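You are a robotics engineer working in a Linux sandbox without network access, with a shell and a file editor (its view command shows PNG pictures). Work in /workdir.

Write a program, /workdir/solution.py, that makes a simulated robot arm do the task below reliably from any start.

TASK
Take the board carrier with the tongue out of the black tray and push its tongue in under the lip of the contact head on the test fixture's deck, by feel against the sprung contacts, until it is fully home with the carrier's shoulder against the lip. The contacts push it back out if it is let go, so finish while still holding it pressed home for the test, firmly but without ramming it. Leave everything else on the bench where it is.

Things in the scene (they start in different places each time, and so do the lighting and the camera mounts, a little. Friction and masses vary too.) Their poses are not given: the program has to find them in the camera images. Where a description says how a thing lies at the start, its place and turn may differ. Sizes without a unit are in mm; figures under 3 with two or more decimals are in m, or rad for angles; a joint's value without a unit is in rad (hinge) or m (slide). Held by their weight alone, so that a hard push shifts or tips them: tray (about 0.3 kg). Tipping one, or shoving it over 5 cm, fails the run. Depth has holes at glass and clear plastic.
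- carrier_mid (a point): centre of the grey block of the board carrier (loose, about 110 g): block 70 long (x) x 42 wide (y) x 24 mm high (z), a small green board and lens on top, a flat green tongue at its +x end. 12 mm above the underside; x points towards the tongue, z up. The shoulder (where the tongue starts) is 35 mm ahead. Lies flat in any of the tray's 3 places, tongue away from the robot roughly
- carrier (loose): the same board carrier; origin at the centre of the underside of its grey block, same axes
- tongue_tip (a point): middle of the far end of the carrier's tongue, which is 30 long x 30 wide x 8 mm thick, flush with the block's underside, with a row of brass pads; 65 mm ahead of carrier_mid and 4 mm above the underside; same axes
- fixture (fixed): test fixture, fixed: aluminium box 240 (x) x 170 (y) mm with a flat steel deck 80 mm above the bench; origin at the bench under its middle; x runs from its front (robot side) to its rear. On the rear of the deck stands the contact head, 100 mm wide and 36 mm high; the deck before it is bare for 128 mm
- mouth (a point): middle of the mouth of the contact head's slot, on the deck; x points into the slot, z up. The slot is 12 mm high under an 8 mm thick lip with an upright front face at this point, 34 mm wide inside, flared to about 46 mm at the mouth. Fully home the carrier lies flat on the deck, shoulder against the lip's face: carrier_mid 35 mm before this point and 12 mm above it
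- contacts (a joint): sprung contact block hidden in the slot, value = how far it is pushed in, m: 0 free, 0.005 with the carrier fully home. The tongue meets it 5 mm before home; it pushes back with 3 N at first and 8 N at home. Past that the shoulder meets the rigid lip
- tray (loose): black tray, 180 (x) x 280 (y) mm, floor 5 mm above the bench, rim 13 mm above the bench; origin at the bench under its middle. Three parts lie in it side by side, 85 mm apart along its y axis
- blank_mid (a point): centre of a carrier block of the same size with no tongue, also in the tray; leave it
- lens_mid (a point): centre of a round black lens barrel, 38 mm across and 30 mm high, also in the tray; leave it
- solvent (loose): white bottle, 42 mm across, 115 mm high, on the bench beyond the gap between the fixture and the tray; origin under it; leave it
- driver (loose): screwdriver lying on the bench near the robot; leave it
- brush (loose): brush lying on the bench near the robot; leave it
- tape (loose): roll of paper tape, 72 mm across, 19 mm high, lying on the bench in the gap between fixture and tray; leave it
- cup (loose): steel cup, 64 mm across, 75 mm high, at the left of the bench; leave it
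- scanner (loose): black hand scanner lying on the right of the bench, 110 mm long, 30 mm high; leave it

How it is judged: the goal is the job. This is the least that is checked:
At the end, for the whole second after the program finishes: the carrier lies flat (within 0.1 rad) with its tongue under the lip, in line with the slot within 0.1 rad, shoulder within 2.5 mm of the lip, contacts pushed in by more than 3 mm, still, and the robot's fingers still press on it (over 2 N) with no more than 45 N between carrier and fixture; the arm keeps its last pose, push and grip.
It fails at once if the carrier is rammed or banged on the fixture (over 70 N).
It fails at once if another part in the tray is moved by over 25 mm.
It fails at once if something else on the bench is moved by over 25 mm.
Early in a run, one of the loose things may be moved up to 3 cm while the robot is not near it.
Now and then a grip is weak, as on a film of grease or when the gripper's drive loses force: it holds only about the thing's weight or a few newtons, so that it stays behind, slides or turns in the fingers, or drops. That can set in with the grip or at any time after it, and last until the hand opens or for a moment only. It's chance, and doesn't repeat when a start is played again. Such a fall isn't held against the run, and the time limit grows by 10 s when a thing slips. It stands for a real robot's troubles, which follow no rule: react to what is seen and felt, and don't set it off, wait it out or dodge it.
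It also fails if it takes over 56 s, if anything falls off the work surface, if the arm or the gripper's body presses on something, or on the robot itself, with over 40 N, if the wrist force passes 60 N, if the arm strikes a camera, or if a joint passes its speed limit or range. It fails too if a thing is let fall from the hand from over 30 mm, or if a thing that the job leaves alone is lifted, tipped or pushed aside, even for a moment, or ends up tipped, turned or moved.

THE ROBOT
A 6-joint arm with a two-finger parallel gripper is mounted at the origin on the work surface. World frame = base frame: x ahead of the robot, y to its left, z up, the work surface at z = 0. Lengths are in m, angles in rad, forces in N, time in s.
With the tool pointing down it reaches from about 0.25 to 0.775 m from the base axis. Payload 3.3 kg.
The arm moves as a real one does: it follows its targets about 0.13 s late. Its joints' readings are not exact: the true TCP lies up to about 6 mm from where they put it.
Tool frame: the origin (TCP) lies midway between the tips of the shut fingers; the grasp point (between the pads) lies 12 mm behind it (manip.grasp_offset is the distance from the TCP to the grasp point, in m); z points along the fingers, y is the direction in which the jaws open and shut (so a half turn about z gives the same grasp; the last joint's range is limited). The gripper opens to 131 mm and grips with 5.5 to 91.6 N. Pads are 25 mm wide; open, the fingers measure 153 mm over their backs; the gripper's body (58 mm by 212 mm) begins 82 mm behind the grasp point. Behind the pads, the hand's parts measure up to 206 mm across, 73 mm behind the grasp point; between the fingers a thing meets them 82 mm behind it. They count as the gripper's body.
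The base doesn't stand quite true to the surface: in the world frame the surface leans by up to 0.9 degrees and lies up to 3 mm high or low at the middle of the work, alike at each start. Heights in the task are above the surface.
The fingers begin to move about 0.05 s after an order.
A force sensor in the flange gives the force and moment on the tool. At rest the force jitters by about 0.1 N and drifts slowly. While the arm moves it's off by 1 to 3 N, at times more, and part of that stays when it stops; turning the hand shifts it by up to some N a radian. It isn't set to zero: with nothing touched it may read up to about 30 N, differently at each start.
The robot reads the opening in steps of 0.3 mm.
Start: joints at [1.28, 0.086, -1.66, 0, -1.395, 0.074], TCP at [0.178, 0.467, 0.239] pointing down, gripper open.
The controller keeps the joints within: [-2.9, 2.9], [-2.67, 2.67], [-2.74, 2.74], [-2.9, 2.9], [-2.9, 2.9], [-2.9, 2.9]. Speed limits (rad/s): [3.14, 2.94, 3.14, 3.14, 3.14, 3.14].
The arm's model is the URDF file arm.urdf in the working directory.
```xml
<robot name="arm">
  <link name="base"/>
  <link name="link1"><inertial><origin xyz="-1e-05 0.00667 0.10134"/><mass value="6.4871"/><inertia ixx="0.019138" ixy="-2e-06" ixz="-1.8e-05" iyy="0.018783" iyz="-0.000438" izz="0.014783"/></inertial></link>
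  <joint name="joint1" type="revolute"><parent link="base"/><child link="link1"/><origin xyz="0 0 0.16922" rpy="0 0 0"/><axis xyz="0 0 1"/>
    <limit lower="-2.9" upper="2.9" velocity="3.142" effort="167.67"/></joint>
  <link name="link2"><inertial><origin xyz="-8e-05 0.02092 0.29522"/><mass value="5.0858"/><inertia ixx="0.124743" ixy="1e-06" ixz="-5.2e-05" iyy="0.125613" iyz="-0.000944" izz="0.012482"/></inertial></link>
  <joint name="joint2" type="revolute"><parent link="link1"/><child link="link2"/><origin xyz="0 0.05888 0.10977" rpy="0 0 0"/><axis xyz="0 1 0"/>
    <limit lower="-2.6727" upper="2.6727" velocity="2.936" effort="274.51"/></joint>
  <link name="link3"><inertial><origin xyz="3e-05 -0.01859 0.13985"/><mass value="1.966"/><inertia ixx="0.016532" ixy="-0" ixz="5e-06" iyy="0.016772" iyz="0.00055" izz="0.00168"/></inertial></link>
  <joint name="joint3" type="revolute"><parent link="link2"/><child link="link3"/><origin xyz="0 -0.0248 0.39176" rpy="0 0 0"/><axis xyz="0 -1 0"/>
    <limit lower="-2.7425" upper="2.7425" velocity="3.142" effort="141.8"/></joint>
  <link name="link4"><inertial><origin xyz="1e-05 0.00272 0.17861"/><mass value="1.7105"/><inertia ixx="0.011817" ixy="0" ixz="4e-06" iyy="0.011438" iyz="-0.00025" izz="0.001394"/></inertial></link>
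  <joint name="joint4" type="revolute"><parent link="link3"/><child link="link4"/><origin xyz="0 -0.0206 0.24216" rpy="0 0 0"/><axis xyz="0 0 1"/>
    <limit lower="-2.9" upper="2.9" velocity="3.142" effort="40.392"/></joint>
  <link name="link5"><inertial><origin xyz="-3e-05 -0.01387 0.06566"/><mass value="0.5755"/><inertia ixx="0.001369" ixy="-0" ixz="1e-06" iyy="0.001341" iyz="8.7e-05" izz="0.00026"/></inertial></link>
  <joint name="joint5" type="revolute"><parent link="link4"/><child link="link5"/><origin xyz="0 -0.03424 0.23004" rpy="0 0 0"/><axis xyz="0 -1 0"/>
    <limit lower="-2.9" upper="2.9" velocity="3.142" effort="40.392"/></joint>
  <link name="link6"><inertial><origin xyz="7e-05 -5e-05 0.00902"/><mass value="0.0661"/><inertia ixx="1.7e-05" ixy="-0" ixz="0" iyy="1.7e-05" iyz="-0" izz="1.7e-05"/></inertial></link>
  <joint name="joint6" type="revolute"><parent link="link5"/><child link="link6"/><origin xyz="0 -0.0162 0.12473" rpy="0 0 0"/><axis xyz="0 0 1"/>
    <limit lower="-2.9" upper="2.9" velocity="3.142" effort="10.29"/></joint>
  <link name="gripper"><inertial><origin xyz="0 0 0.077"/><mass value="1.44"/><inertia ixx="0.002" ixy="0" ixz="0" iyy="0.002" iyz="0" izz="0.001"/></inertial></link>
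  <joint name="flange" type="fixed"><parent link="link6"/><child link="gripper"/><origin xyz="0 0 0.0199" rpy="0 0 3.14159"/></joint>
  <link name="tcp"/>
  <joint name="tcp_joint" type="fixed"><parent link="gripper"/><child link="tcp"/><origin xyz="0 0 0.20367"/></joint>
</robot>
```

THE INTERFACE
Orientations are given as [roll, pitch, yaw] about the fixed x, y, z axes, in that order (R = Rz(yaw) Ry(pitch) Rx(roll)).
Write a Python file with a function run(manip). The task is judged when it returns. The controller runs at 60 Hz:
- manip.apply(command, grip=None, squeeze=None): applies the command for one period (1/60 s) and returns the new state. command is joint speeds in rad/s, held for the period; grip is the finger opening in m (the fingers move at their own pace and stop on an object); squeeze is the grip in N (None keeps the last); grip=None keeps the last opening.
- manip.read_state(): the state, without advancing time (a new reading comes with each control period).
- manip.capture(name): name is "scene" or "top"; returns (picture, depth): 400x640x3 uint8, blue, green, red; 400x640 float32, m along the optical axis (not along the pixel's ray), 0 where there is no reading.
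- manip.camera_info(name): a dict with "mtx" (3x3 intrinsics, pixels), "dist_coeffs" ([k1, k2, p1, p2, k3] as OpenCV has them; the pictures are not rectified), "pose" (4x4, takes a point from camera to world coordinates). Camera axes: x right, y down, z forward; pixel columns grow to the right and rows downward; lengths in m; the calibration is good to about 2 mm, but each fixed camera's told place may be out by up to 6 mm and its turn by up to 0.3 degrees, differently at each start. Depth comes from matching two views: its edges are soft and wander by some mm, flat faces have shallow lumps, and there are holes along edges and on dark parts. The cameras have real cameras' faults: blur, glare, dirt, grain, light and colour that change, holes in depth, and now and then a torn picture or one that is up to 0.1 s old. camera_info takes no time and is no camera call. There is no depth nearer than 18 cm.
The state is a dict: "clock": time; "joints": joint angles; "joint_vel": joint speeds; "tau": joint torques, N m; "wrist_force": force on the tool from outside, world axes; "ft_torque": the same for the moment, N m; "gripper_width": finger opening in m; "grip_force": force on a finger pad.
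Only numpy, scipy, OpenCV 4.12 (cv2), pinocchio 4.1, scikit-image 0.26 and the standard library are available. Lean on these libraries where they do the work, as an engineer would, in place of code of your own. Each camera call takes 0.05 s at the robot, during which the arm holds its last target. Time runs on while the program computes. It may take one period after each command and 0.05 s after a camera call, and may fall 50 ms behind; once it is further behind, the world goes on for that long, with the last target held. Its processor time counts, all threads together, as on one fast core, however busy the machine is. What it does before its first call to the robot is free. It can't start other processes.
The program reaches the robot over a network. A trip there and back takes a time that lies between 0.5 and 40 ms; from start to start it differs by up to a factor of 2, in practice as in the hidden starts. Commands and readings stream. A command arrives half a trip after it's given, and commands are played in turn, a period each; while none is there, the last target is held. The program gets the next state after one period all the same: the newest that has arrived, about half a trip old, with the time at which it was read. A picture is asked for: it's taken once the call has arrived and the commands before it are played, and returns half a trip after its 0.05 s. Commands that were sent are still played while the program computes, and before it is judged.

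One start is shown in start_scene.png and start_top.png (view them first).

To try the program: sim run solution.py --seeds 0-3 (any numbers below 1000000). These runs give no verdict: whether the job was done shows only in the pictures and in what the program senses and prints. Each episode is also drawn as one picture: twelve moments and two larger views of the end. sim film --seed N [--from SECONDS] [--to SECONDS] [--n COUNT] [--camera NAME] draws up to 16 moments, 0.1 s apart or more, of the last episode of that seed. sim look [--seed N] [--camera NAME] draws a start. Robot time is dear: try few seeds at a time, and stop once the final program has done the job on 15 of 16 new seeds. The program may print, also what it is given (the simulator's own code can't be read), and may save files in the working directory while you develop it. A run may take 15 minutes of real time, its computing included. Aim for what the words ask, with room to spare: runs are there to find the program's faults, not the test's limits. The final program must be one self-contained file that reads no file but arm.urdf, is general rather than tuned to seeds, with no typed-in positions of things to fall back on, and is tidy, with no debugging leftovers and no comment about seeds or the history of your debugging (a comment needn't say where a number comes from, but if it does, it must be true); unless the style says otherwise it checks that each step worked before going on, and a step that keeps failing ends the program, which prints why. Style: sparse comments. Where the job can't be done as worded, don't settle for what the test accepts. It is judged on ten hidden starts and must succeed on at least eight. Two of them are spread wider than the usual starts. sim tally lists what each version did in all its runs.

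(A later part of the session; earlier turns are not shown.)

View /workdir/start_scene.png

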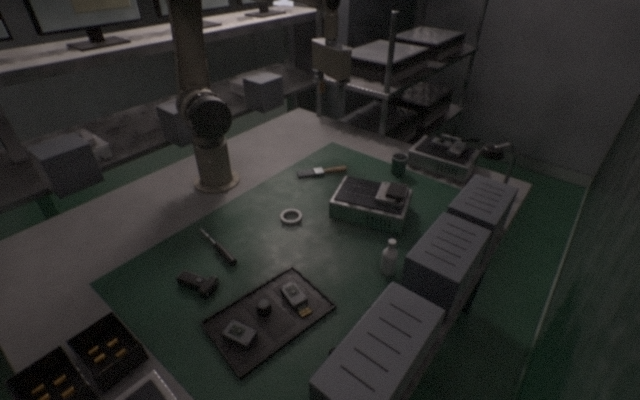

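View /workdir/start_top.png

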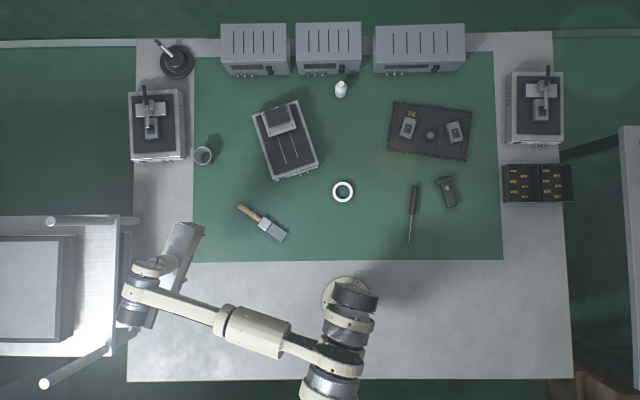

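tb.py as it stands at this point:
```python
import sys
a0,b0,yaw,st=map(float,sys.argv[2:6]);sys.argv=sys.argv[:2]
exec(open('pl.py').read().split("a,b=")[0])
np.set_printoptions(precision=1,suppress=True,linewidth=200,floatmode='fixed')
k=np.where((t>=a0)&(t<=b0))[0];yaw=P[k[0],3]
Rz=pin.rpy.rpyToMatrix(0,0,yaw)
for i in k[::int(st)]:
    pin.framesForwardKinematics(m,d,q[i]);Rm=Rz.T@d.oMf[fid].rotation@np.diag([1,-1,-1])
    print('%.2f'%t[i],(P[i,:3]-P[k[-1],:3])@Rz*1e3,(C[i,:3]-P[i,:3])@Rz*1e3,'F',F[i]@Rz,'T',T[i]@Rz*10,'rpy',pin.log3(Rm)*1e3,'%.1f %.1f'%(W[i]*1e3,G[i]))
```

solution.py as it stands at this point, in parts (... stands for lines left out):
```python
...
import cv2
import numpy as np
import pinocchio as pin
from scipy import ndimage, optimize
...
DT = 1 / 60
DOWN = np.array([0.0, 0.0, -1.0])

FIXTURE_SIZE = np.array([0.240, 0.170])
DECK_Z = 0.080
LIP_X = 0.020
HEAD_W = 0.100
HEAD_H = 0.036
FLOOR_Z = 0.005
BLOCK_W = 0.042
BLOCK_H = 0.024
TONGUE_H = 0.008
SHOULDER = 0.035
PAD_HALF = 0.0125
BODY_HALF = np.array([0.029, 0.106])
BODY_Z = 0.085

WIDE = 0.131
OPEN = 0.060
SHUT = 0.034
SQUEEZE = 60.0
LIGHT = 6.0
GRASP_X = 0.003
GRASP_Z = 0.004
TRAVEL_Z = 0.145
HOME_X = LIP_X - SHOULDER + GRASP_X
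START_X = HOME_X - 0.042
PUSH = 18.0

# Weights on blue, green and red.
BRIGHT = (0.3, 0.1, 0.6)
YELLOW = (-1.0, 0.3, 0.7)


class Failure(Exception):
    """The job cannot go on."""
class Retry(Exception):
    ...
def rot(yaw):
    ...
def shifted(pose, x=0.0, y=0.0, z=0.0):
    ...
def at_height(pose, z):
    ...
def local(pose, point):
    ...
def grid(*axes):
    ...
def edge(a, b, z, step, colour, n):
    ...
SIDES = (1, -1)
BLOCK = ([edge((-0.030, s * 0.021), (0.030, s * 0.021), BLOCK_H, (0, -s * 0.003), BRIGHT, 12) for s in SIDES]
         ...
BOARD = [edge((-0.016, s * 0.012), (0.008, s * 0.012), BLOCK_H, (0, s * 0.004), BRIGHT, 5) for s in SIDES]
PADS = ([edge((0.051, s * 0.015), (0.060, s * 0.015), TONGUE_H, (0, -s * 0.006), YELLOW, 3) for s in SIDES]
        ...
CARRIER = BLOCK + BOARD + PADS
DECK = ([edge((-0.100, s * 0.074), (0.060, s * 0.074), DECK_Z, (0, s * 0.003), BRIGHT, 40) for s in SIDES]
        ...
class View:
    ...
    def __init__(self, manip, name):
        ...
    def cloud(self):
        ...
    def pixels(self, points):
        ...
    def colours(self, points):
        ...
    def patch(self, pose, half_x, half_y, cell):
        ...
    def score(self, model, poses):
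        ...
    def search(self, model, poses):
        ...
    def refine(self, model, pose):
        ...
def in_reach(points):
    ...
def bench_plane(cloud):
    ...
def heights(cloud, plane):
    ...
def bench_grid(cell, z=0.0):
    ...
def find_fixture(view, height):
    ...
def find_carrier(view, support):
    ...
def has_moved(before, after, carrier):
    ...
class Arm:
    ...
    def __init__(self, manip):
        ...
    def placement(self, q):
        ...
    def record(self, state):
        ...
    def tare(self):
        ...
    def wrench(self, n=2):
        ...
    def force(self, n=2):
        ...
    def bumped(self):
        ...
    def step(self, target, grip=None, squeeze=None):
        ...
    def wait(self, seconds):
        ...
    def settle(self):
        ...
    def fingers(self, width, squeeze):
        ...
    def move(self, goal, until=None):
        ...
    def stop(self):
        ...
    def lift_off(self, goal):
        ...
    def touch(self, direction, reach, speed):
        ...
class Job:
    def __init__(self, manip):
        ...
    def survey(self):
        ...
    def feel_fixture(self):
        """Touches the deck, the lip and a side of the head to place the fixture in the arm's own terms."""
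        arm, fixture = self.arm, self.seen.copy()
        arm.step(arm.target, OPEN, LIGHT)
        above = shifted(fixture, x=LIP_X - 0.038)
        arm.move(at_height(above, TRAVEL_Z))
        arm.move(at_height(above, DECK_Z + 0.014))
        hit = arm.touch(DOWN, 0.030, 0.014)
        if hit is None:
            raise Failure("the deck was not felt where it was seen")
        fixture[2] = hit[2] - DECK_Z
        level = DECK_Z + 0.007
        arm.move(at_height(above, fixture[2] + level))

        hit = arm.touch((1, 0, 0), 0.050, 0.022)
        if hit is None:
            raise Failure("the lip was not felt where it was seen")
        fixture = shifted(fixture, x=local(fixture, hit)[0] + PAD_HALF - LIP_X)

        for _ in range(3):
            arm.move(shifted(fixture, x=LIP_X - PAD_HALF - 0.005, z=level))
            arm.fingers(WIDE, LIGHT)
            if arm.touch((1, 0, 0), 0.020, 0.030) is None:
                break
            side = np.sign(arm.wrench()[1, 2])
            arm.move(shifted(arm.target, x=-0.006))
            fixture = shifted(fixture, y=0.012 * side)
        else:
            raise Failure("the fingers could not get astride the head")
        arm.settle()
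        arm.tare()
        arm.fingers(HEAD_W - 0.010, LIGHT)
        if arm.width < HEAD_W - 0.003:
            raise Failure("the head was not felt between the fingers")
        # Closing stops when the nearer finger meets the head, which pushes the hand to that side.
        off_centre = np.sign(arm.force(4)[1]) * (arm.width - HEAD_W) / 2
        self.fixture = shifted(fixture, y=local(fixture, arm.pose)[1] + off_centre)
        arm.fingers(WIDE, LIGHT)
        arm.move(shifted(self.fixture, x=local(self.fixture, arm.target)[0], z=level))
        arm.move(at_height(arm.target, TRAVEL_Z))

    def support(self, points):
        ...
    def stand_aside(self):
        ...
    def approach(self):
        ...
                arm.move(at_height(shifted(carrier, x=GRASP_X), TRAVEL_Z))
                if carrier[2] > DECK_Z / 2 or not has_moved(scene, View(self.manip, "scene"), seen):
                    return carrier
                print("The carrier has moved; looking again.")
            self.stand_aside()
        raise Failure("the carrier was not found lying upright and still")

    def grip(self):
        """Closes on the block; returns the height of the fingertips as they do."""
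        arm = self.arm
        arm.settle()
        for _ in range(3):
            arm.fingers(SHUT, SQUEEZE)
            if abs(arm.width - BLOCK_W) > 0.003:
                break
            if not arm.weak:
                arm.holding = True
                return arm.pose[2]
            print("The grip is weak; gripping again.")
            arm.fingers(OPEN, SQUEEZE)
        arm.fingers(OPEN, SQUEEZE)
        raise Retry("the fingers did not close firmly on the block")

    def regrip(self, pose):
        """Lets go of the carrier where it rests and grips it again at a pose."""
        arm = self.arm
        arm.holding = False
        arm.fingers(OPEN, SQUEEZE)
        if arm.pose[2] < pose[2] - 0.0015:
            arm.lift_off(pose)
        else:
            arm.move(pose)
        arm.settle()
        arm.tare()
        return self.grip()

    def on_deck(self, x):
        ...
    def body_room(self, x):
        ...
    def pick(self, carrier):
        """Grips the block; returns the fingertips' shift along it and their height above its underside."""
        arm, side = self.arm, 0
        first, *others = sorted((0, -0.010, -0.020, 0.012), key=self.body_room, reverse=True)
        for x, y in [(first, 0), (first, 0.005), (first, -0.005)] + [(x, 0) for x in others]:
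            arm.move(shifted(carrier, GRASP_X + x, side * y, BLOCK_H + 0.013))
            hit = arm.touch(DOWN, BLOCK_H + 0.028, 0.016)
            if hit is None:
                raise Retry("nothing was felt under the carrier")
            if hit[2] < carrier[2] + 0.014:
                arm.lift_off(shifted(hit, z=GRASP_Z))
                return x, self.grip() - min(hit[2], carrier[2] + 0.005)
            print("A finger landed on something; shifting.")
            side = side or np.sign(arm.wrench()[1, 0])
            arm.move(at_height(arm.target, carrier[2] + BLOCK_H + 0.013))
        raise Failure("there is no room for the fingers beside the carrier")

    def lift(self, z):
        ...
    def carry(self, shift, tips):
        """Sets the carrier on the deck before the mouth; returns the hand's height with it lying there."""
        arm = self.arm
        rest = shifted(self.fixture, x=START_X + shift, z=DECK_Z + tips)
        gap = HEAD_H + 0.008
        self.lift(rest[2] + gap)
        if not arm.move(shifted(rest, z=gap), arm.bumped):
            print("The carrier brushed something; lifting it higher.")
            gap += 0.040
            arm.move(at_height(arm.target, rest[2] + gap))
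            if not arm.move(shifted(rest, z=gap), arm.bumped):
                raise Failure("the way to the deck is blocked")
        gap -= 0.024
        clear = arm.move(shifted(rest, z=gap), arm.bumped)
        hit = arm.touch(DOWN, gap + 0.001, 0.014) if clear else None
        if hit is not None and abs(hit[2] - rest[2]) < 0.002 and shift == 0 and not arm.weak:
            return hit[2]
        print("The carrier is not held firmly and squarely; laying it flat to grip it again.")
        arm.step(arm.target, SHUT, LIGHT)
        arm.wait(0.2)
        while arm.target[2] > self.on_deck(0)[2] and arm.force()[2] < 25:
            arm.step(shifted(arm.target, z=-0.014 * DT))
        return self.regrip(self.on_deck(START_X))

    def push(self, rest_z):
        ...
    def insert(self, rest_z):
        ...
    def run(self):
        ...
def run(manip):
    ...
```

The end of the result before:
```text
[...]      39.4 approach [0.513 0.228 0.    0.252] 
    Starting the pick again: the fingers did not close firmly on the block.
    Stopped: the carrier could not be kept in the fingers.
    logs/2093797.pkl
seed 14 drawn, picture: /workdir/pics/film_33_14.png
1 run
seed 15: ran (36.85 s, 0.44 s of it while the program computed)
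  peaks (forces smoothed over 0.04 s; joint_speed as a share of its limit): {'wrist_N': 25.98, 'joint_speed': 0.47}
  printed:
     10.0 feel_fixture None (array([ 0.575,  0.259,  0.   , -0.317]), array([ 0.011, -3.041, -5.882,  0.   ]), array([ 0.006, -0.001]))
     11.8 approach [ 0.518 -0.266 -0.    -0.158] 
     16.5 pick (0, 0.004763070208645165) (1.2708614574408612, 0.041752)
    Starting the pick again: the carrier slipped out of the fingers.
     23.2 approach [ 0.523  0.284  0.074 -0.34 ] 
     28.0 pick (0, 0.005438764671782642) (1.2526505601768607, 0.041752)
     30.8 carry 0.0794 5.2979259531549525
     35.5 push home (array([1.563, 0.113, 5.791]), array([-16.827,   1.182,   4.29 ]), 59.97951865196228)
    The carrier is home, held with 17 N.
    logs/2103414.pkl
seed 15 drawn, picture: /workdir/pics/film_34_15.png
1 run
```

```bash
cd /workdir; python3 tb.py logs/2093797.pkl 17 18.6 0 3;python3 tb.py logs/2093797.pkl 24.5 27.5 0 5; python3 - <<'E'
import pickle,cv2,numpy as np
L=pickle.load(open('logs/2093797.pkl','rb'))
tops=[s for s in L['shots'] if s[0]=='top'];sc=[s for s in L['shots'] if s[0]=='scene']
cv2.imwrite('pics/a.png',np.vstack([np.hstack([cv2.resize(t[2][0][y:y+120,x:x+160],None,fx=5,fy=5,interpolation=cv2.INTER_CUBIC) for t in X]) for X,x,y in (((tops[0],tops[-4]),210,90),((sc[0],sc[-4]),290,130))]))
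E
```

View /workdir/pics/a.png

```text
17.01 [  -3.5   -0.9 -133.1] [ 0.6  0.2 27.7] F [-0.5  0.7 -4.2] T [-0.3  0.5 -0.4] rpy [-1.0  2.2  0.0] 41.8 60.0
17.06 [  -4.0   -1.0 -123.9] [ 1.2  0.3 34.5] F [-1.1  0.6 -3.2] T [-0.2  0.4 -0.3] rpy [-1.5  3.9 -0.0] 41.8 60.0
17.11 [  -3.9   -1.0 -111.3] [ 1.0  0.3 38.7] F [-0.1 -0.1 -3.3] T [-0.2  0.2 -0.3] rpy [-1.4  3.7 -0.0] 41.8 60.0
17.16 [ -3.4  -0.8 -96.3] [ 0.5  0.1 39.6] F [-0.0  0.5 -2.3] T [-0.3  0.1 -0.3] rpy [-1.1  2.5 -0.0] 41.8 60.0
17.21 [ -2.6  -0.7 -79.8] [-0.2 -0.0 37.1] F [-0.5  0.1 -3.1] T [-0.2  0.2 -0.2] rpy [-0.6  0.5 -0.0] 41.8 60.0
17.26 [ -1.8  -0.4 -63.2] [-1.1 -0.3 31.4] F [-0.8  1.1 -0.9] T [-0.2  0.1 -0.2] rpy [ 0.1 -2.2 -0.0] 41.8 60.0
17.31 [ -0.9  -0.2 -48.1] [-2.0 -0.5 23.5] F [-0.3  1.2 -0.9] T [-0.2  0.1 -0.3] rpy [ 0.8 -5.1 -0.1] 41.8 60.0
17.36 [ -0.2  -0.0 -35.5] [-2.7 -0.7 14.6] F [0.4 1.2 0.2] T [-0.2  0.2 -0.3] rpy [ 1.5 -7.7 -0.1] 41.8 60.0
17.41 [  0.4   0.1 -26.3] [-3.2 -0.8  6.4] F [0.3 1.3 1.8] T [-0.2  0.3 -0.3] rpy [ 2.0 -9.7 -0.1] 42.7 0.0
17.46 [  0.6   0.2 -20.9] [-0.2 -0.1 -5.4] F [-0.1  0.2  2.3] T [-0.4  0.8 -0.3] rpy [  2.2 -10.5  -0.1] 47.3 0.0
17.51 [  1.4   0.4 -19.7] [-1.0 -0.3 -7.6] F [0.8 0.8 1.3] T [-0.1 -0.2 -0.3] rpy [  2.3 -11.1  -0.1] 49.1 0.0
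17.56 [  1.4   0.4 -21.0] [ -1.2  -0.3 -10.1] F [0.2 0.5 1.0] T [ 0.0 -0.2 -0.3] rpy [ 1.8 -8.9 -0.1] 49.7 0.0
17.61 [  0.8   0.2 -23.5] [ -0.7  -0.2 -14.8] F [-1.3  0.0 -0.2] T [-0.4  1.1 -0.3] rpy [ 0.6 -4.5 -0.1] 49.7 0.0
17.66 [  1.7   0.4 -27.0] [ -2.0  -0.5 -22.3] F [-0.4  0.0  1.0] T [-0.2  0.5 -0.3] rpy [ 0.7 -4.7 -0.1] 44.8 0.0
17.71 [  3.3   0.9 -33.0] [ -4.0  -1.0 -30.1] F [0.5 1.5 2.6] T [-0.0 -0.3 -0.3] rpy [ 1.5 -7.9 -0.1] 38.1 0.0
17.76 [  3.8   1.0 -42.5] [ -4.6  -1.2 -25.7] F [0.4 2.2 1.3] T [ 0.0 -0.2 -0.3] rpy [ 1.8 -9.1 -0.1] 35.3 0.0
17.81 [  2.5   0.7 -53.7] [ -3.3  -0.9 -14.5] F [-0.5  1.9 -1.6] T [-0.1 -0.3 -0.2] rpy [ 1.1 -6.4 -0.1] 37.8 0.0
17.86 [  0.0   0.0 -62.4] [-0.8 -0.2 -5.8] F [-1.2  0.7 -3.1] T [-0.3  0.6 -0.3] rpy [-0.5 -0.0 -0.1] 46.0 0.0
17.91 [ -1.6  -0.4 -66.9] [ 0.8  0.2 -1.2] F [-1.6  0.6 -1.4] T [-0.3  0.8 -0.3] rpy [-1.6  4.2 -0.1] 51.3 0.0
17.96 [ -1.6  -0.4 -68.2] [ 0.8  0.2 -0.0] F [-0.2  0.2 -0.8] T [-0.1  0.4 -0.2] rpy [-1.5  3.9 -0.0] 53.1 0.0
18.01 [ -0.9  -0.2 -68.1] [0.1 0.0 1.2] F [-0.1  0.3 -0.5] T [-0.1  0.1 -0.3] rpy [-1.0  2.0 -0.0] 53.7 0.0
18.06 [ -0.8  -0.2 -68.1] [-0.0 -0.0  5.4] F [-0.2  0.1 -0.4] T [-0.2  0.4 -0.2] rpy [-0.9  1.5 -0.0] 54.0 0.0
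18.11 [ -0.7  -0.2 -67.9] [-0.1 -0.0 13.1] F [ 0.7  0.2 -1.3] T [-0.2  0.2 -0.3] rpy [-0.8  1.1 -0.0] 54.0 0.0
18.16 [ -1.4  -0.3 -66.0] [ 0.6  0.2 22.0] F [ 1.1  0.6 -2.8] T [ 0.0 -0.3 -0.3] rpy [-1.0  2.2 -0.1] 54.0 0.0
18.21 [ -3.2  -0.8 -60.6] [ 2.4  0.6 28.8] F [ 0.0  0.2 -2.9] T [-0.3  0.6 -0.3] rpy [-2.2  6.6 -0.1] 54.0 0.0
18.26 [ -3.6  -0.9 -51.3] [ 2.8  0.7 31.6] F [-1.5  0.6 -2.7] T [-0.2  0.5 -0.3] rpy [-2.5  7.9 -0.1] 54.0 0.0
18.31 [ -2.9  -0.7 -39.7] [ 2.1  0.5 29.9] F [-0.9 -0.3 -0.7] T [-0.2  0.2 -0.3] rpy [-2.0  5.9 -0.1] 54.0 0.0
18.36 [ -1.7  -0.4 -27.4] [ 0.9  0.3 24.3] F [-1.1 -0.4 -0.8] T [-0.1  0.1 -0.3] rpy [-1.2  2.8 -0.1] 54.0 0.0
18.41 [ -0.6  -0.2 -16.2] [-0.2 -0.0 16.3] F [-0.4 -1.2  0.1] T [-0.1  0.1 -0.4] rpy [-0.4 -0.5 -0.1] 54.0 0.0
18.46 [ 0.2  0.1 -7.7] [-1.0 -0.3  8.2] F [ 0.7 -0.4  1.4] T [-0.2 -0.0 -0.2] rpy [ 0.3 -3.4 -0.1] 54.0 0.0
18.51 [ 0.7  0.2 -2.5] [-1.6 -0.2  3.0] F [0.3 0.9 1.5] T [-0.1 -0.0 -0.3] rpy [ 0.7 -4.9 -0.1] 54.0 0.0
18.56 [ 0.5  0.1 -0.3] [-2.7  1.1  0.9] F [0.5 0.7 0.3] T [-0.1 -0.1 -0.3] rpy [ 0.6 -4.5 -0.1] 54.0 0.0
24.50 [  -2.0   -0.2 -139.1] [-0.4 -0.0 -2.3] F [-0.0  0.7 -0.1] T [-0.2  0.2 -0.3] rpy [ 0.1 -0.9  0.0] 59.9 0.0
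24.58 [  -2.0   -0.2 -140.4] [-0.4 -0.1 -2.3] F [ 0.2  0.1 -0.1] T [-0.0  0.1 -0.3] rpy [ 0.1 -0.9  0.0] 59.9 0.0
24.67 [  -2.0   -0.2 -141.7] [-0.4 -0.1 -2.3] F [ 0.0 -0.2  0.0] T [-0.1  0.1 -0.3] rpy [ 0.1 -0.9  0.0] 59.9 0.0
24.75 [  -2.0   -0.2 -143.1] [-0.4 -0.1 -2.3] F [ 0.2  0.6 -0.4] T [-0.1  0.1 -0.4] rpy [ 0.1 -0.9  0.0] 59.9 0.0
24.83 [  -2.0   -0.2 -144.4] [-0.4 -0.1 -2.3] F [ 0.2  0.5 -0.2] T [-0.1  0.3 -0.4] rpy [ 0.1 -0.9  0.0] 59.9 0.0
24.92 [  -2.0   -0.2 -145.7] [-0.4 -0.1 -2.3] F [-0.1  0.8  0.3] T [-0.1  0.3 -0.3] rpy [ 0.1 -0.9  0.0] 59.9 0.0
25.00 [  -2.0   -0.2 -147.1] [-0.4 -0.1 -2.3] F [0.6 0.8 0.5] T [-0.1  0.2 -0.2] rpy [ 0.1 -0.9  0.0] 59.9 0.0
25.08 [  -2.0   -0.2 -147.5] [0.0 0.0 0.5] F [-4.4  4.9 24.3] T [-0.1  9.6 -1.9] rpy [-0.2 -0.7  0.2] 59.9 12.2
25.17 [  -2.0   -0.2 -147.5] [0.0 0.1 2.6] F [-4.3  4.4 24.6] T [-0.5  9.6 -1.8] rpy [-0.2 -0.7  0.2] 59.9 12.3
25.25 [  -2.0   -0.2 -147.4] [0.0 0.0 4.6] F [-3.3  4.1 18.0] T [ 0.8  7.5 -1.5] rpy [-0.2 -0.8  0.2] 59.9 9.2
25.33 [  -2.2   -0.3 -147.1] [0.3 0.1 6.4] F [ 0.3  0.2 -0.5] T [-0.3 -0.0 -0.3] rpy [-0.3 -0.3  0.2] 59.9 0.0
25.42 [  -3.7   -0.6 -146.1] [1.7 0.4 5.9] F [-0.1 -0.0 -1.5] T [-0.3  0.4 -0.4] rpy [-1.1  3.6  0.2] 59.9 0.0
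25.50 [  -4.0   -0.7 -144.4] [2.1 0.5 1.7] F [-0.4  0.6 -0.7] T [-0.3  0.2 -0.2] rpy [-1.2  3.9  0.2] 59.9 0.0
25.58 [  -3.7   -0.6 -143.9] [1.7 0.4 0.5] F [-0.4  0.4 -0.8] T [-0.3  0.3 -0.3] rpy [-1.0  3.0  0.2] 59.9 0.0
25.67 [  -3.3   -0.5 -143.6] [1.3 0.4 0.3] F [-0.3  0.5 -0.7] T [-0.2  0.2 -0.3] rpy [-0.9  2.4  0.2] 59.9 0.0
25.75 [  -2.9   -0.4 -143.3] [ 0.9  0.3 -0.0] F [-0.5  0.5 -0.6] T [-0.2  0.1 -0.3] rpy [-0.7  1.7  0.3] 59.9 0.0
25.83 [  -2.5   -0.4 -143.1] [ 0.5  0.2 -0.3] F [-0.6  0.9 -0.3] T [-0.2  0.1 -0.2] rpy [-0.6  1.1  0.3] 59.9 0.0
25.92 [  -2.3   -0.3 -143.0] [ 0.3  0.1 -0.4] F [ 0.0  0.6 -0.7] T [-0.2  0.2 -0.2] rpy [-0.5  0.8  0.3] 59.9 0.0
26.00 [  -2.2   -0.3 -142.9] [ 0.2  0.1 -0.5] F [-0.4  2.0 -1.0] T [ 2.7  0.2 -0.4] rpy [-0.5  0.6  0.3] 48.8 0.7
26.08 [  -1.9   -0.4 -142.8] [-0.1  0.2 -0.6] F [-0.3  0.6 -1.6] T [-2.0  0.2  1.0] rpy [-0.4  0.1  0.7] 45.1 59.6
26.17 [  -1.9   -0.4 -142.8] [-0.0  0.2 -0.6] F [-0.6  0.3 -1.4] T [-0.4  0.7 -0.2] rpy [-0.4  0.2  0.6] 46.0 0.1
26.25 [  -1.9   -0.4 -142.8] [-0.1  0.2 -0.6] F [-0.0  0.5 -0.2] T [-0.1  0.1 -0.2] rpy [-0.4  0.1  0.6] 56.5 0.0
26.33 [  -1.8   -0.4 -142.8] [-0.2  0.2 -0.6] F [ 0.2  0.2 -0.5] T [-0.2  0.1 -0.3] rpy [-0.3 -0.3  0.6] 59.3 0.0
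26.42 [  -1.6   -0.3 -142.8] [-0.4  0.2 -0.6] F [ 0.3  0.0 -0.6] T [-0.2  0.1 -0.4] rpy [-0.2 -0.8  0.6] 59.9 0.0
26.50 [  -1.6   -0.3 -142.8] [-0.4  0.2 -0.6] F [-0.0  0.4 -0.5] T [-0.2  0.2 -0.2] rpy [-0.2 -0.9  0.6] 57.7 0.0
26.58 [  -1.5   -0.3 -142.8] [-0.5  0.2 -0.6] F [ 0.3  0.1 -0.4] T [-0.2  0.2 -0.3] rpy [-0.2 -1.0  0.6] 54.6 0.0
26.67 [  -1.5   -0.3 -142.8] [-0.5  0.1 -0.5] F [ 0.3  0.1 -0.6] T [-0.1  0.2 -0.3] rpy [-0.2 -1.1  0.6] 54.0 0.0
26.75 [  -1.5   -0.3 -142.8] [-0.5  0.1  3.6] F [ 0.3  0.1 -0.2] T [-0.2  0.2 -0.3] rpy [-0.2 -1.1  0.6] 54.0 0.0
26.83 [  -1.0   -0.2 -141.6] [-1.0  0.0 15.7] F [-0.2  0.2 -2.0] T [-0.1 -0.4 -0.3] rpy [ 0.1 -2.3  0.4] 54.0 0.0
26.92 [  -2.4   -0.5 -133.3] [ 0.4  0.3 29.9] F [-1.1 -0.3 -2.5] T [-0.3  0.4 -0.3] rpy [-0.8  2.1  0.3] 54.0 0.0
27.00 [  -2.8   -0.6 -114.8] [ 0.8  0.4 39.9] F [-1.0  0.3 -3.0] T [-0.1  0.3 -0.2] rpy [-1.1  3.4  0.3] 54.0 0.0
27.08 [ -1.9  -0.4 -88.5] [-0.1  0.2 42.6] F [ 0.7  0.1 -0.8] T [-0.3  0.2 -0.3] rpy [-0.7  1.4  0.3] 54.0 0.0
27.17 [ -0.7  -0.2 -58.9] [-1.3 -0.0 37.1] F [-0.1 -1.0  0.1] T [-0.2  0.2 -0.3] rpy [ 0.0 -2.1  0.3] 54.0 0.0
27.25 [  0.5   0.1 -31.7] [-2.5 -0.3 25.0] F [0.2 0.1 1.7] T [-0.1  0.2 -0.3] rpy [ 0.9 -6.3  0.3] 54.0 0.0
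27.33 [  1.4   0.3 -11.7] [-3.4 -0.5 10.8] F [1.5 0.1 2.6] T [-0.3  0.2 -0.3] rpy [ 1.6 -9.7  0.3] 54.0 0.0
27.42 [ 1.4  0.3 -1.6] [-3.5 -0.4  1.1] F [0.4 1.0 1.4] T [-0.1  0.1 -0.4] rpy [  1.8 -10.2   0.2] 54.0 0.0
27.50 [0.0 0.0 0.0] [-4.3  1.7 -0.6] F [ 0.1  0.6 -0.6] T [-0.3  0.8 -0.3] rpy [ 0.9 -6.1 -0.4] 54.0 0.0
```

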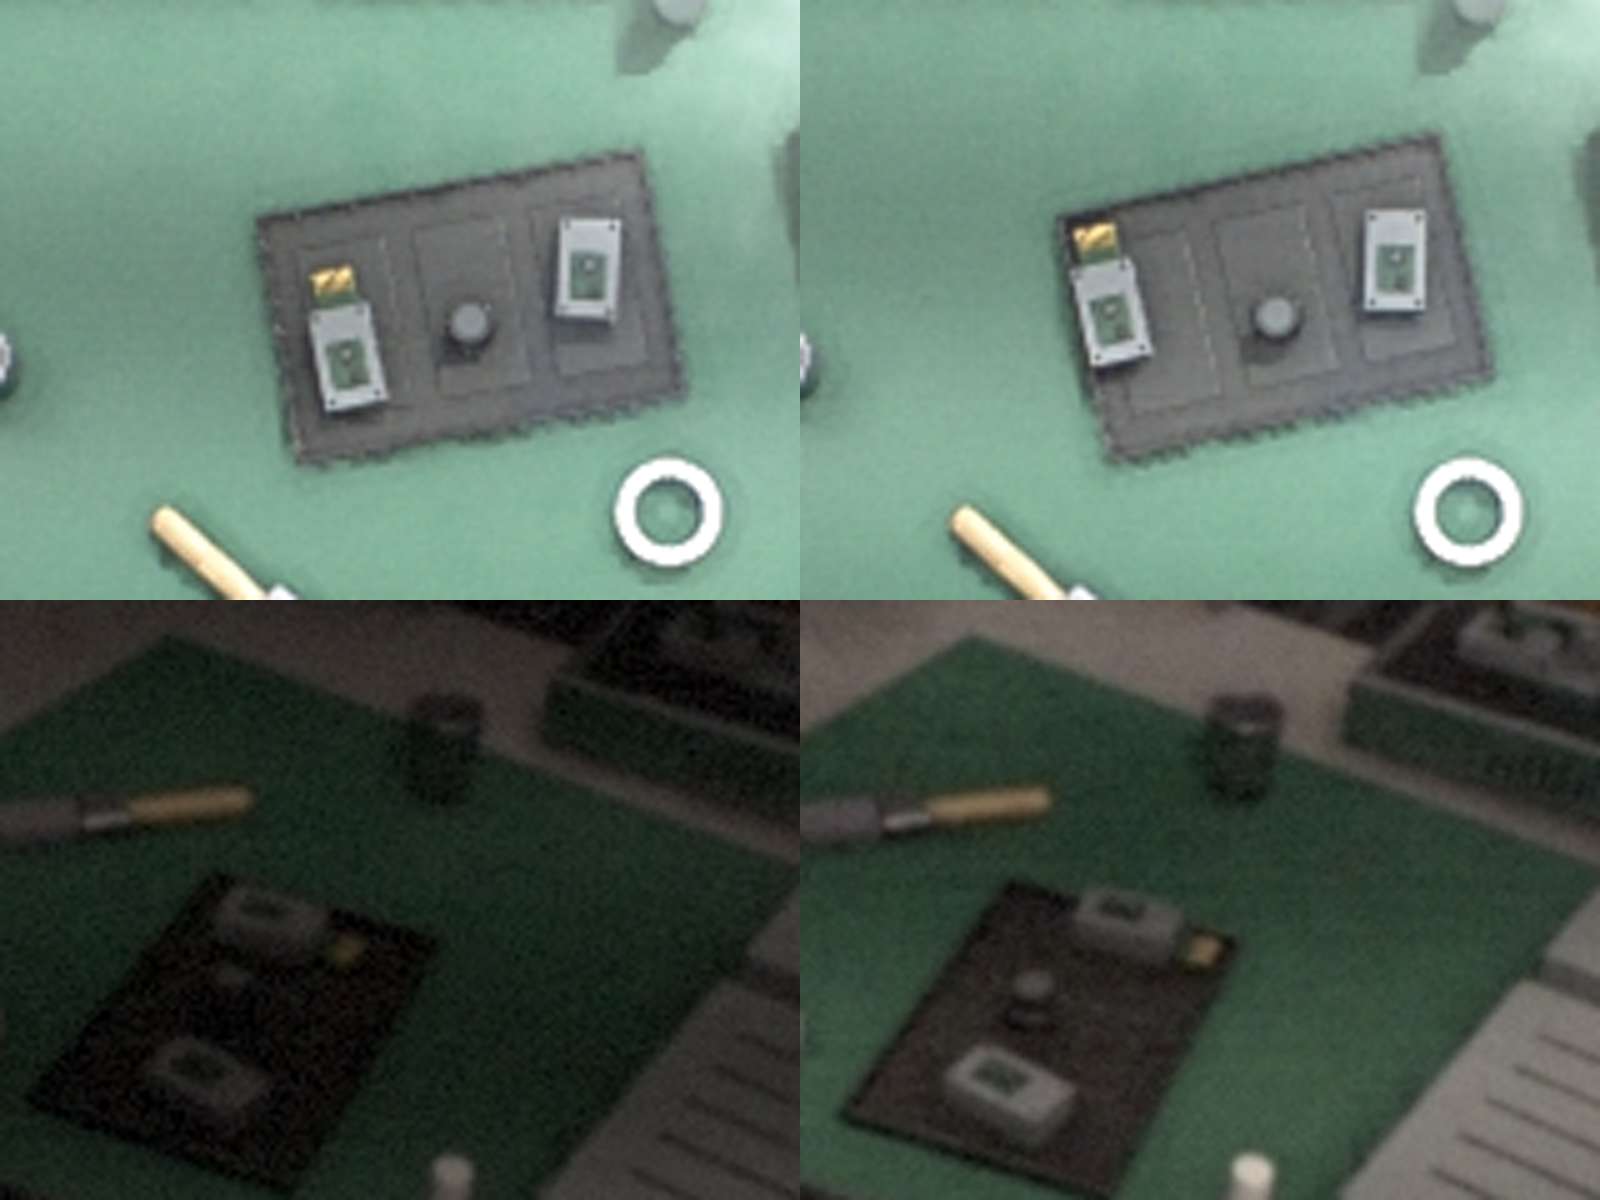

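```bash
cd /workdir; python3 - <<'E'
s=open('solution.py').read()
def rep(a,b):
    global s
    assert s.count(a)==1,a
    s=s.replace(a,b)
def between(a,b,new):
    global s
    i=s.index(a);j=s.index(b,i);s=s[:i]+new+s[j:]
between("    def grip(self)","    def regrip",'''    def grip(self):
        """Closes on the block; returns the height of the fingertips as they do."""
        arm, raised = self.arm, False
        for _ in range(4):
            arm.settle()
            arm.fingers(SHUT, SQUEEZE)
            excess, weak = arm.width - BLOCK_W, arm.weak
            if abs(excess) < 0.0015 and not weak:
                arm.holding = True
                return arm.pose[2]
            arm.fingers(OPEN, SQUEEZE)
            if excess < -0.0015:
                break
            if weak:
                print("The grip is weak; gripping again.")
            elif not raised:
                print("Something is caught with the block; gripping above the tray's rim.")
                arm.lift_off(shifted(arm.target, z=RIM_H - GRASP_Z + 0.003))
                raised = True
        raise Retry("the fingers did not close firmly on the block")

''')
rep("FLOOR_Z = 0.005\n","FLOOR_Z = 0.005\nRIM_H = 0.008\n")
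rep("PUSH = 18.0\n","PUSH = 18.0\nCREEP = 0.012\n")
rep("arm.touch(DOWN, 0.030, 0.014)","arm.touch(DOWN, 0.030, CREEP)")
rep("BLOCK_H + 0.028, 0.016)","BLOCK_H + 0.028, CREEP)")
rep("gap + 0.001, 0.014)","gap + 0.001, CREEP)")
rep("z=-0.014 * DT","z=-CREEP * DT")
rep("        if hit is not None and abs(hit[2] - rest[2]) < 0.002 and shift == 0 and not arm.weak:\n","""        usual = shift == 0 and tips < RIM_H
        if usual and hit is not None and abs(hit[2] - rest[2]) < 0.002 and not arm.weak:
""")
open('solution.py','w').write(s)
E
mk(){ cat solution.py log.py inj.py > $1; echo "MODE,WHEN='$2',$3" >> $1; }
mk i1.py drop 0.65
sim run i1.py --seeds 14,16; sed -n '/^class Job/,$p' solution.py
```

```text
seed 14: ran (41.66 s, 0.52 s of it while the program computed)
  peaks (forces smoothed over 0.04 s; joint_speed as a share of its limit): {'wrist_N': 22.91, 'joint_speed': 0.62}
  printed:
     10.5 feel_fixture None (array([ 0.571, -0.22 ,  0.   ,  0.253]), array([ 1.279, -3.229, -3.774,  0.   ]), array([ 0.005, -0.002]))
     12.2 approach [ 0.481  0.203 -0.     0.218] 
     18.0 pick (0, 0.004304016587682563) (-1.2712005926519225, 0.041752)
    The grip weakened; putting the carrier back to grip it again.
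    Starting the pick again: the carrier slipped out of the fingers.
     22.5 approach [0.514 0.233 0.    0.196] 
    Something is caught with the block; gripping above the tray's rim.
     29.3 pick (0, 0.011440414860662579) (5.6162698573080965, 0.041752)
    The carrier is not held firmly and squarely; laying it flat to grip it again.
     35.7 regrip 0.08 3.7329780648087674
     35.7 carry 0.08 3.7329780648087674
     40.4 push home (array([ 2.003, -0.091,  4.052]), array([-16.854,  -0.404,   4.061]), 60.00380516052246)
    The carrier is home, held with 17 N.
    logs/2116731.pkl
seed 16: ran (39.15 s, 0.52 s of it while the program computed)
  peaks (forces smoothed over 0.04 s; joint_speed as a share of its limit): {'wrist_N': 19.0, 'joint_speed': 0.63}
  printed:
     10.5 feel_fixture None (array([ 0.569, -0.273,  0.   , -0.109]), array([ 2.072,  8.563, -3.628,  0.   ]), array([ 0.008, -0.004]))
     12.3 approach [ 0.524  0.177 -0.    -0.01 ] 
     18.0 pick (0, 0.004505842418945777) (-0.40945501613970026, 0.041752)
    The grip weakened; putting the carrier back to grip it again.
    Starting the pick again: the carrier slipped out of the fingers.
     22.8 approach [ 0.55   0.193 -0.    -0.096] 
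     28.5 pick (0, 0.0047860494706630785) (-0.29185407860468116, 0.041752)
     33.0 carry 0.0812 4.877214644273931
     37.7 push home (array([ 2.422, -0.1  ,  5.291]), array([-16.386,  -1.571,   4.762]), 59.99095916748047)
    The carrier is home, held with 16 N.
    logs/2116454.pkl
seed 14 drawn, picture: /workdir/pics/film_36_14.png
seed 16 drawn, picture: /workdir/pics/film_36_16.png
2 run
class Job:
    def __init__(self, manip):
        self.manip = manip
        self.arm = Arm(manip)
        self.seen = self.fixture = self.plane = self.slope = self.tall = None

    def survey(self):
        for _ in range(3):
            top = View(self.manip, "top")
            cloud = top.cloud()
            self.plane = bench_plane(cloud)
            self.seen = find_fixture(top, heights(cloud, self.plane))
            if self.seen is not None:
                self.slope = (self.plane + bench_plane(View(self.manip, "scene").cloud()))[:2] / 2
                return
        raise Failure("the fixture was not found")

    def feel_fixture(self):
        """Touches the deck, the lip and a side of the head to place the fixture in the arm's own terms."""
        arm, fixture = self.arm, self.seen.copy()
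        arm.step(arm.target, OPEN, LIGHT)
        above = shifted(fixture, x=LIP_X - 0.038)
        arm.move(at_height(above, TRAVEL_Z))
        arm.move(at_height(above, DECK_Z + 0.014))
        hit = arm.touch(DOWN, 0.030, CREEP)
        if hit is None:
            raise Failure("the deck was not felt where it was seen")
        fixture[2] = hit[2] - DECK_Z
        level = DECK_Z + 0.007
        arm.move(at_height(above, fixture[2] + level))

        hit = arm.touch((1, 0, 0), 0.050, 0.022)
        if hit is None:
            raise Failure("the lip was not felt where it was seen")
        fixture = shifted(fixture, x=local(fixture, hit)[0] + PAD_HALF - LIP_X)

        for _ in range(3):
            arm.move(shifted(fixture, x=LIP_X - PAD_HALF - 0.005, z=level))
            arm.fingers(WIDE, LIGHT)
            if arm.touch((1, 0, 0), 0.020, 0.030) is None:
                break
            side = np.sign(arm.wrench()[1, 2])
            arm.move(shifted(arm.target, x=-0.006))
            fixture = shifted(fixture, y=0.012 * side)
        else:
            raise Failure("the fingers could not get astride the head")
        arm.settle()
        arm.tare()
        arm.fingers(HEAD_W - 0.010, LIGHT)
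        if arm.width < HEAD_W - 0.003:
            raise Failure("the head was not felt between the fingers")
        # Closing stops when the nearer finger meets the head, which pushes the hand to that side.
        off_centre = np.sign(arm.force(4)[1]) * (arm.width - HEAD_W) / 2
        self.fixture = shifted(fixture, y=local(fixture, arm.pose)[1] + off_centre)
        arm.fingers(WIDE, LIGHT)
        arm.move(shifted(self.fixture, x=local(self.fixture, arm.target)[0], z=level))
        arm.move(at_height(arm.target, TRAVEL_Z))

    def support(self, points):
        on_deck = np.all(np.abs(local(self.seen, points)[..., :2]) < FIXTURE_SIZE / 2, axis=-1)
        return (points[..., :2] - self.seen[:2]) @ self.slope + np.where(on_deck, DECK_Z, FLOOR_Z)

    def stand_aside(self):
        """Clears the top camera's view of the bench."""
        arm = self.arm
        arm.move(at_height(arm.target, max(arm.target[2], TRAVEL_Z)))
        arm.move(np.array([0.22, np.copysign(0.36, arm.target[1]), TRAVEL_Z, 0]))
        arm.wait(0.2)

    def approach(self):
        """Finds the carrier and hovers over it; returns its pose."""
        arm = self.arm
        for _ in range(3):
            scene, top = View(self.manip, "scene"), View(self.manip, "top")
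            seen = find_carrier(top, self.support)
            if seen is not None:
                carrier = seen + self.fixture - self.seen
                cloud = top.cloud()
                above = heights(cloud, self.plane) - seen[2]
                self.tall = local(seen, cloud[(above > BODY_Z) & (above < BODY_Z + 0.06)])[:, :2]
                arm.step(arm.target, OPEN, LIGHT)
                arm.move(at_height(shifted(carrier, x=GRASP_X), TRAVEL_Z))
                if carrier[2] > DECK_Z / 2 or not has_moved(scene, View(self.manip, "scene"), seen):
                    return carrier
                print("The carrier has moved; looking again.")
            self.stand_aside()
        raise Failure("the carrier was not found lying upright and still")

    def grip(self):
        """Closes on the block; returns the height of the fingertips as they do."""
        arm, raised = self.arm, False
        for _ in range(4):
            arm.settle()
            arm.fingers(SHUT, SQUEEZE)
            excess, weak = arm.width - BLOCK_W, arm.weak
            if abs(excess) < 0.0015 and not weak:
                arm.holding = True
                return arm.pose[2]
            arm.fingers(OPEN, SQUEEZE)
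            if excess < -0.0015:
                break
            if weak:
                print("The grip is weak; gripping again.")
            elif not raised:
                print("Something is caught with the block; gripping above the tray's rim.")
                arm.lift_off(shifted(arm.target, z=RIM_H - GRASP_Z + 0.003))
                raised = True
        raise Retry("the fingers did not close firmly on the block")

    def regrip(self, pose):
        """Lets go of the carrier where it rests and grips it again at a pose."""
        arm = self.arm
        arm.holding = False
        arm.fingers(OPEN, SQUEEZE)
        if arm.pose[2] < pose[2] - 0.0015:
            arm.lift_off(pose)
        else:
            arm.move(pose)
        arm.settle()
        arm.tare()
        return self.grip()

    def on_deck(self, x):
        return shifted(self.fixture, x=x, z=DECK_Z + GRASP_Z)

    def body_room(self, x):
        """The gap, up to 12 mm, between tall things and the gripper's body for a grasp shifted by x."""
        return (np.abs(self.tall - [GRASP_X + x, 0]) - BODY_HALF).max(1).min(initial=0.012)

    def pick(self, carrier):
        """Grips the block; returns the fingertips' shift along it and their height above its underside."""
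        arm, side = self.arm, 0
        first, *others = sorted((0, -0.010, -0.020, 0.012), key=self.body_room, reverse=True)
        for x, y in [(first, 0), (first, 0.005), (first, -0.005)] + [(x, 0) for x in others]:
            arm.move(shifted(carrier, GRASP_X + x, side * y, BLOCK_H + 0.013))
            hit = arm.touch(DOWN, BLOCK_H + 0.028, CREEP)
            if hit is None:
                raise Retry("nothing was felt under the carrier")
            if hit[2] < carrier[2] + 0.014:
                arm.lift_off(shifted(hit, z=GRASP_Z))
                return x, self.grip() - min(hit[2], carrier[2] + 0.005)
            print("A finger landed on something; shifting.")
            side = side or np.sign(arm.wrench()[1, 0])
            arm.move(at_height(arm.target, carrier[2] + BLOCK_H + 0.013))
        raise Failure("there is no room for the fingers beside the carrier")

    def lift(self, z):
        arm, start = self.arm, self.arm.target
        for _ in range(3):
            if arm.move(at_height(start, z), lambda: arm.weak):
                return
            print("The grip weakened; putting the carrier back to grip it again.")
            arm.move(start, arm.bumped)
            self.regrip(start)
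        raise Failure("the grip keeps weakening")

    def carry(self, shift, tips):
        """Sets the carrier on the deck before the mouth; returns the hand's height with it lying there."""
        arm = self.arm
        rest = shifted(self.fixture, x=START_X + shift, z=DECK_Z + tips)
        gap = HEAD_H + 0.008
        self.lift(rest[2] + gap)
        if not arm.move(shifted(rest, z=gap), arm.bumped):
            print("The carrier brushed something; lifting it higher.")
            gap += 0.040
            arm.move(at_height(arm.target, rest[2] + gap))
            if not arm.move(shifted(rest, z=gap), arm.bumped):
                raise Failure("the way to the deck is blocked")
        gap -= 0.024
        clear = arm.move(shifted(rest, z=gap), arm.bumped)
        hit = arm.touch(DOWN, gap + 0.001, CREEP) if clear else None
        usual = shift == 0 and tips < RIM_H
        if usual and hit is not None and abs(hit[2] - rest[2]) < 0.002 and not arm.weak:
            return hit[2]
        print("The carrier is not held firmly and squarely; laying it flat to grip it again.")
        arm.step(arm.target, SHUT, LIGHT)
        arm.wait(0.2)
        while arm.target[2] > self.on_deck(0)[2] and arm.force()[2] < 25:
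            arm.step(shifted(arm.target, z=-CREEP * DT))
        return self.regrip(self.on_deck(START_X))

    def push(self, rest_z):
        """Slides the carrier in, yielding sideways and upwards; returns 'home', 'slipped' or 'jammed'."""
        arm, trace, firm = self.arm, [], 0
        arm.move(at_height(arm.target, rest_z + 0.001))
        while firm < 12:
            force = arm.force(3)
            x = local(self.fixture, arm.pose)[0] - HOME_X
            if arm.weak or x > 0.012:
                return "slipped"
            if len(trace) * DT > 8:
                return "jammed"
            trace.append((x, -force[0]))
            firm = firm + 1 if -force[0] > PUSH - 2 else 0
            rub = force[1] - np.clip(force[1], -1.2, 1.2)
            ahead = min(0.001 * (PUSH + force[0]), (0.018 if x < -0.022 else 0.010) / (1 + abs(rub) / 3))
            up = np.clip(0.0006 * (force[2] - 2.5), -0.001, 0.004)
            goal = shifted(arm.target, *(DT * np.array([ahead, np.clip(0.001 * rub, -0.005, 0.005), up])))
            arm.step(at_height(goal, np.clip(goal[2], rest_z - 0.001, rest_z + 0.003)))
        # Home is a hard stop in the right place, reached against the contacts' spring.
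        xs, forces = np.array(trace).T
        sprung = forces[(xs > x - 0.004) & (xs < x - 0.0015)]
        if x < -0.011 or len(sprung) == 0 or np.median(sprung) < 3.0:
            return "jammed"
        arm.wait(0.3)
        return "home" if -arm.force(4)[0] > PUSH - 5 and not arm.weak else "slipped"

    def insert(self, rest_z):
        arm = self.arm
        for _ in range(5):
            outcome = self.push(rest_z)
            if outcome == "home":
                return
            print(f"The carrier {outcome} on its way in; gripping it again.")
            arm.stop()
            x = local(self.fixture, arm.pose)[0]
            back = max(x - START_X, 0)
            if outcome == "slipped":
                # A slipping carrier gets no further than the contacts, which must be eased off before letting go.
                back = 0.010 if x > HOME_X - 0.012 else 0
                x = min(x, HOME_X - 0.004)
            arm.move(shifted(arm.target, x=-back))
            arm.settle()
            rest_z = self.regrip(self.on_deck(x - back))
        raise Failure("the carrier would not go home")

    def run(self):
        arm = self.arm
        self.survey()
        self.feel_fixture()
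        for _ in range(4):
            try:
                shift, tips = self.pick(self.approach())
                self.insert(self.carry(shift, tips))
                print(f"The carrier is home, held with {-arm.force(6)[0]:.0f} N.")
                return
            except Retry as why:
                print(f"Starting the pick again: {why}.")
                arm.step(arm.target, BLOCK_W + 0.012, LIGHT)
                arm.wait(0.2)
                self.stand_aside()
        raise Failure("the carrier could not be kept in the fingers")


def run(manip):
    try:
        Job(manip).run()
    except Failure as why:
        print(f"Stopped: {why}.")
```

```bash
cd /workdir; python3 - <<'E'
s=open('solution.py').read()
s=s.replace("np.sign(arm.force(4)[1]) * (arm.width","np.sign(arm.wrench(4)[1, 0]) * (arm.width")
s=s.replace("        on_deck = np.all","        inside = np.all").replace("np.where(on_deck,","np.where(inside,")
open('solution.py','w').write(s)
import glob,pickle,numpy as np
for f in sorted(glob.glob('logs/2*')):
    R=pickle.load(open(f,'rb'))['rows'];F=np.array([r[2]['wrist_force'] for r in R]);G=np.array([r[2]['grip_force'] for r in R])
    i=np.argmax(G>50);z=F[i-90:i-80].mean(0);Fm=(F[2:]+F[1:-1]+F[:-2])/3
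    print(f,'%.1f'%np.linalg.norm(Fm[i+10:i+170]-z,axis=1).max(),end=' | ')
E
cat > inj2.py <<'E'

_ci = Log.camera_info
def ci(s, n):
    d = dict(_ci(s, n)); d['pose'] = np.array(d['pose']); d['pose'][1, 3] += SG * 0.021; return d
Log.camera_info = ci
_ap = Job.approach
def ap(s):
    c = _ap(s); s.fixture = shifted(s.fixture, y=SG * 0.0065); return shifted(c, y=SG * 0.012)
Job.approach = ap
E
cat solution.py log.py inj2.py > i1.py; cp i1.py i2.py; echo SG=1 >> i1.py; echo SG=-1 >> i2.py; echo; sim run i1.py --seeds 17; sim run i2.py --seeds 18
```

```text
logs/2004272.pkl 5.4 | logs/2004319.pkl 4.8 | logs/2004465.pkl 4.9 | logs/2006606.pkl 4.5 | logs/2010419.pkl 6.3 | logs/2010799.pkl 5.4 | logs/2011826.pkl 5.0 | logs/2012781.pkl 5.3 | logs/2045406.pkl 4.9 | logs/2053651.pkl 1.7 | logs/2054514.pkl 5.7 | logs/2063373.pkl 7.8 | logs/2072669.pkl 4.9 | logs/2093797.pkl 4.5 | logs/2103414.pkl 4.8 | logs/2116454.pkl 4.5 | logs/2116731.pkl 4.8 | 
seed 17: ran (32.05 s, 0.32 s of it while the program computed)
  peaks (forces smoothed over 0.04 s; joint_speed as a share of its limit): {'wrist_N': 21.1, 'joint_speed': 0.46}
  printed:
     11.3 feel_fixture None (array([ 0.58 ,  0.231,  0.   , -0.092]), array([  6.268, -26.413,  -5.68 ,   0.   ]), array([ 0.008, -0.004]))
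     13.0 approach [ 0.525 -0.182  0.001  0.157] 
    A finger landed on something; shifting.
     20.9 pick (0, 0.0045172151703524455) (-0.21576924537263995, 0.041752)
     25.4 carry 0.0787 4.404138381925465
     30.8 push home (array([ 0.283, -4.631,  4.705]), array([-16.271,   0.653,   4.554]), 59.99986231327057)
    The carrier is home, held with 16 N.
    logs/2126477.pkl
seed 17 drawn, picture: /workdir/pics/film_37_17.png
1 run
seed 18: ran (31.65 s, 0.25 s of it while the program computed)
  peaks (forces smoothed over 0.04 s; joint_speed as a share of its limit): {'wrist_N': 27.11, 'joint_speed': 0.6}
  printed:
     11.1 feel_fixture None (array([ 0.597, -0.24 ,  0.   , -0.288]), array([-1.871, 18.074, -3.677,  0.   ]), array([ 0.007, -0.   ]))
     12.7 approach [0.431 0.068 0.    0.441] 
    A finger landed on something; shifting.
     20.5 pick (0, 0.004221908327280616) (-1.1848832025711729, 0.041752)
     24.8 carry 0.0804 4.10878680173421
     30.4 push home (array([2.252, 5.703, 4.716]), array([-16.235,   1.115,   5.223]), 59.997984766960144)
    The carrier is home, held with 16 N.
    logs/2134566.pkl
seed 18 drawn, picture: /workdir/pics/film_38_18.png
1 run
```

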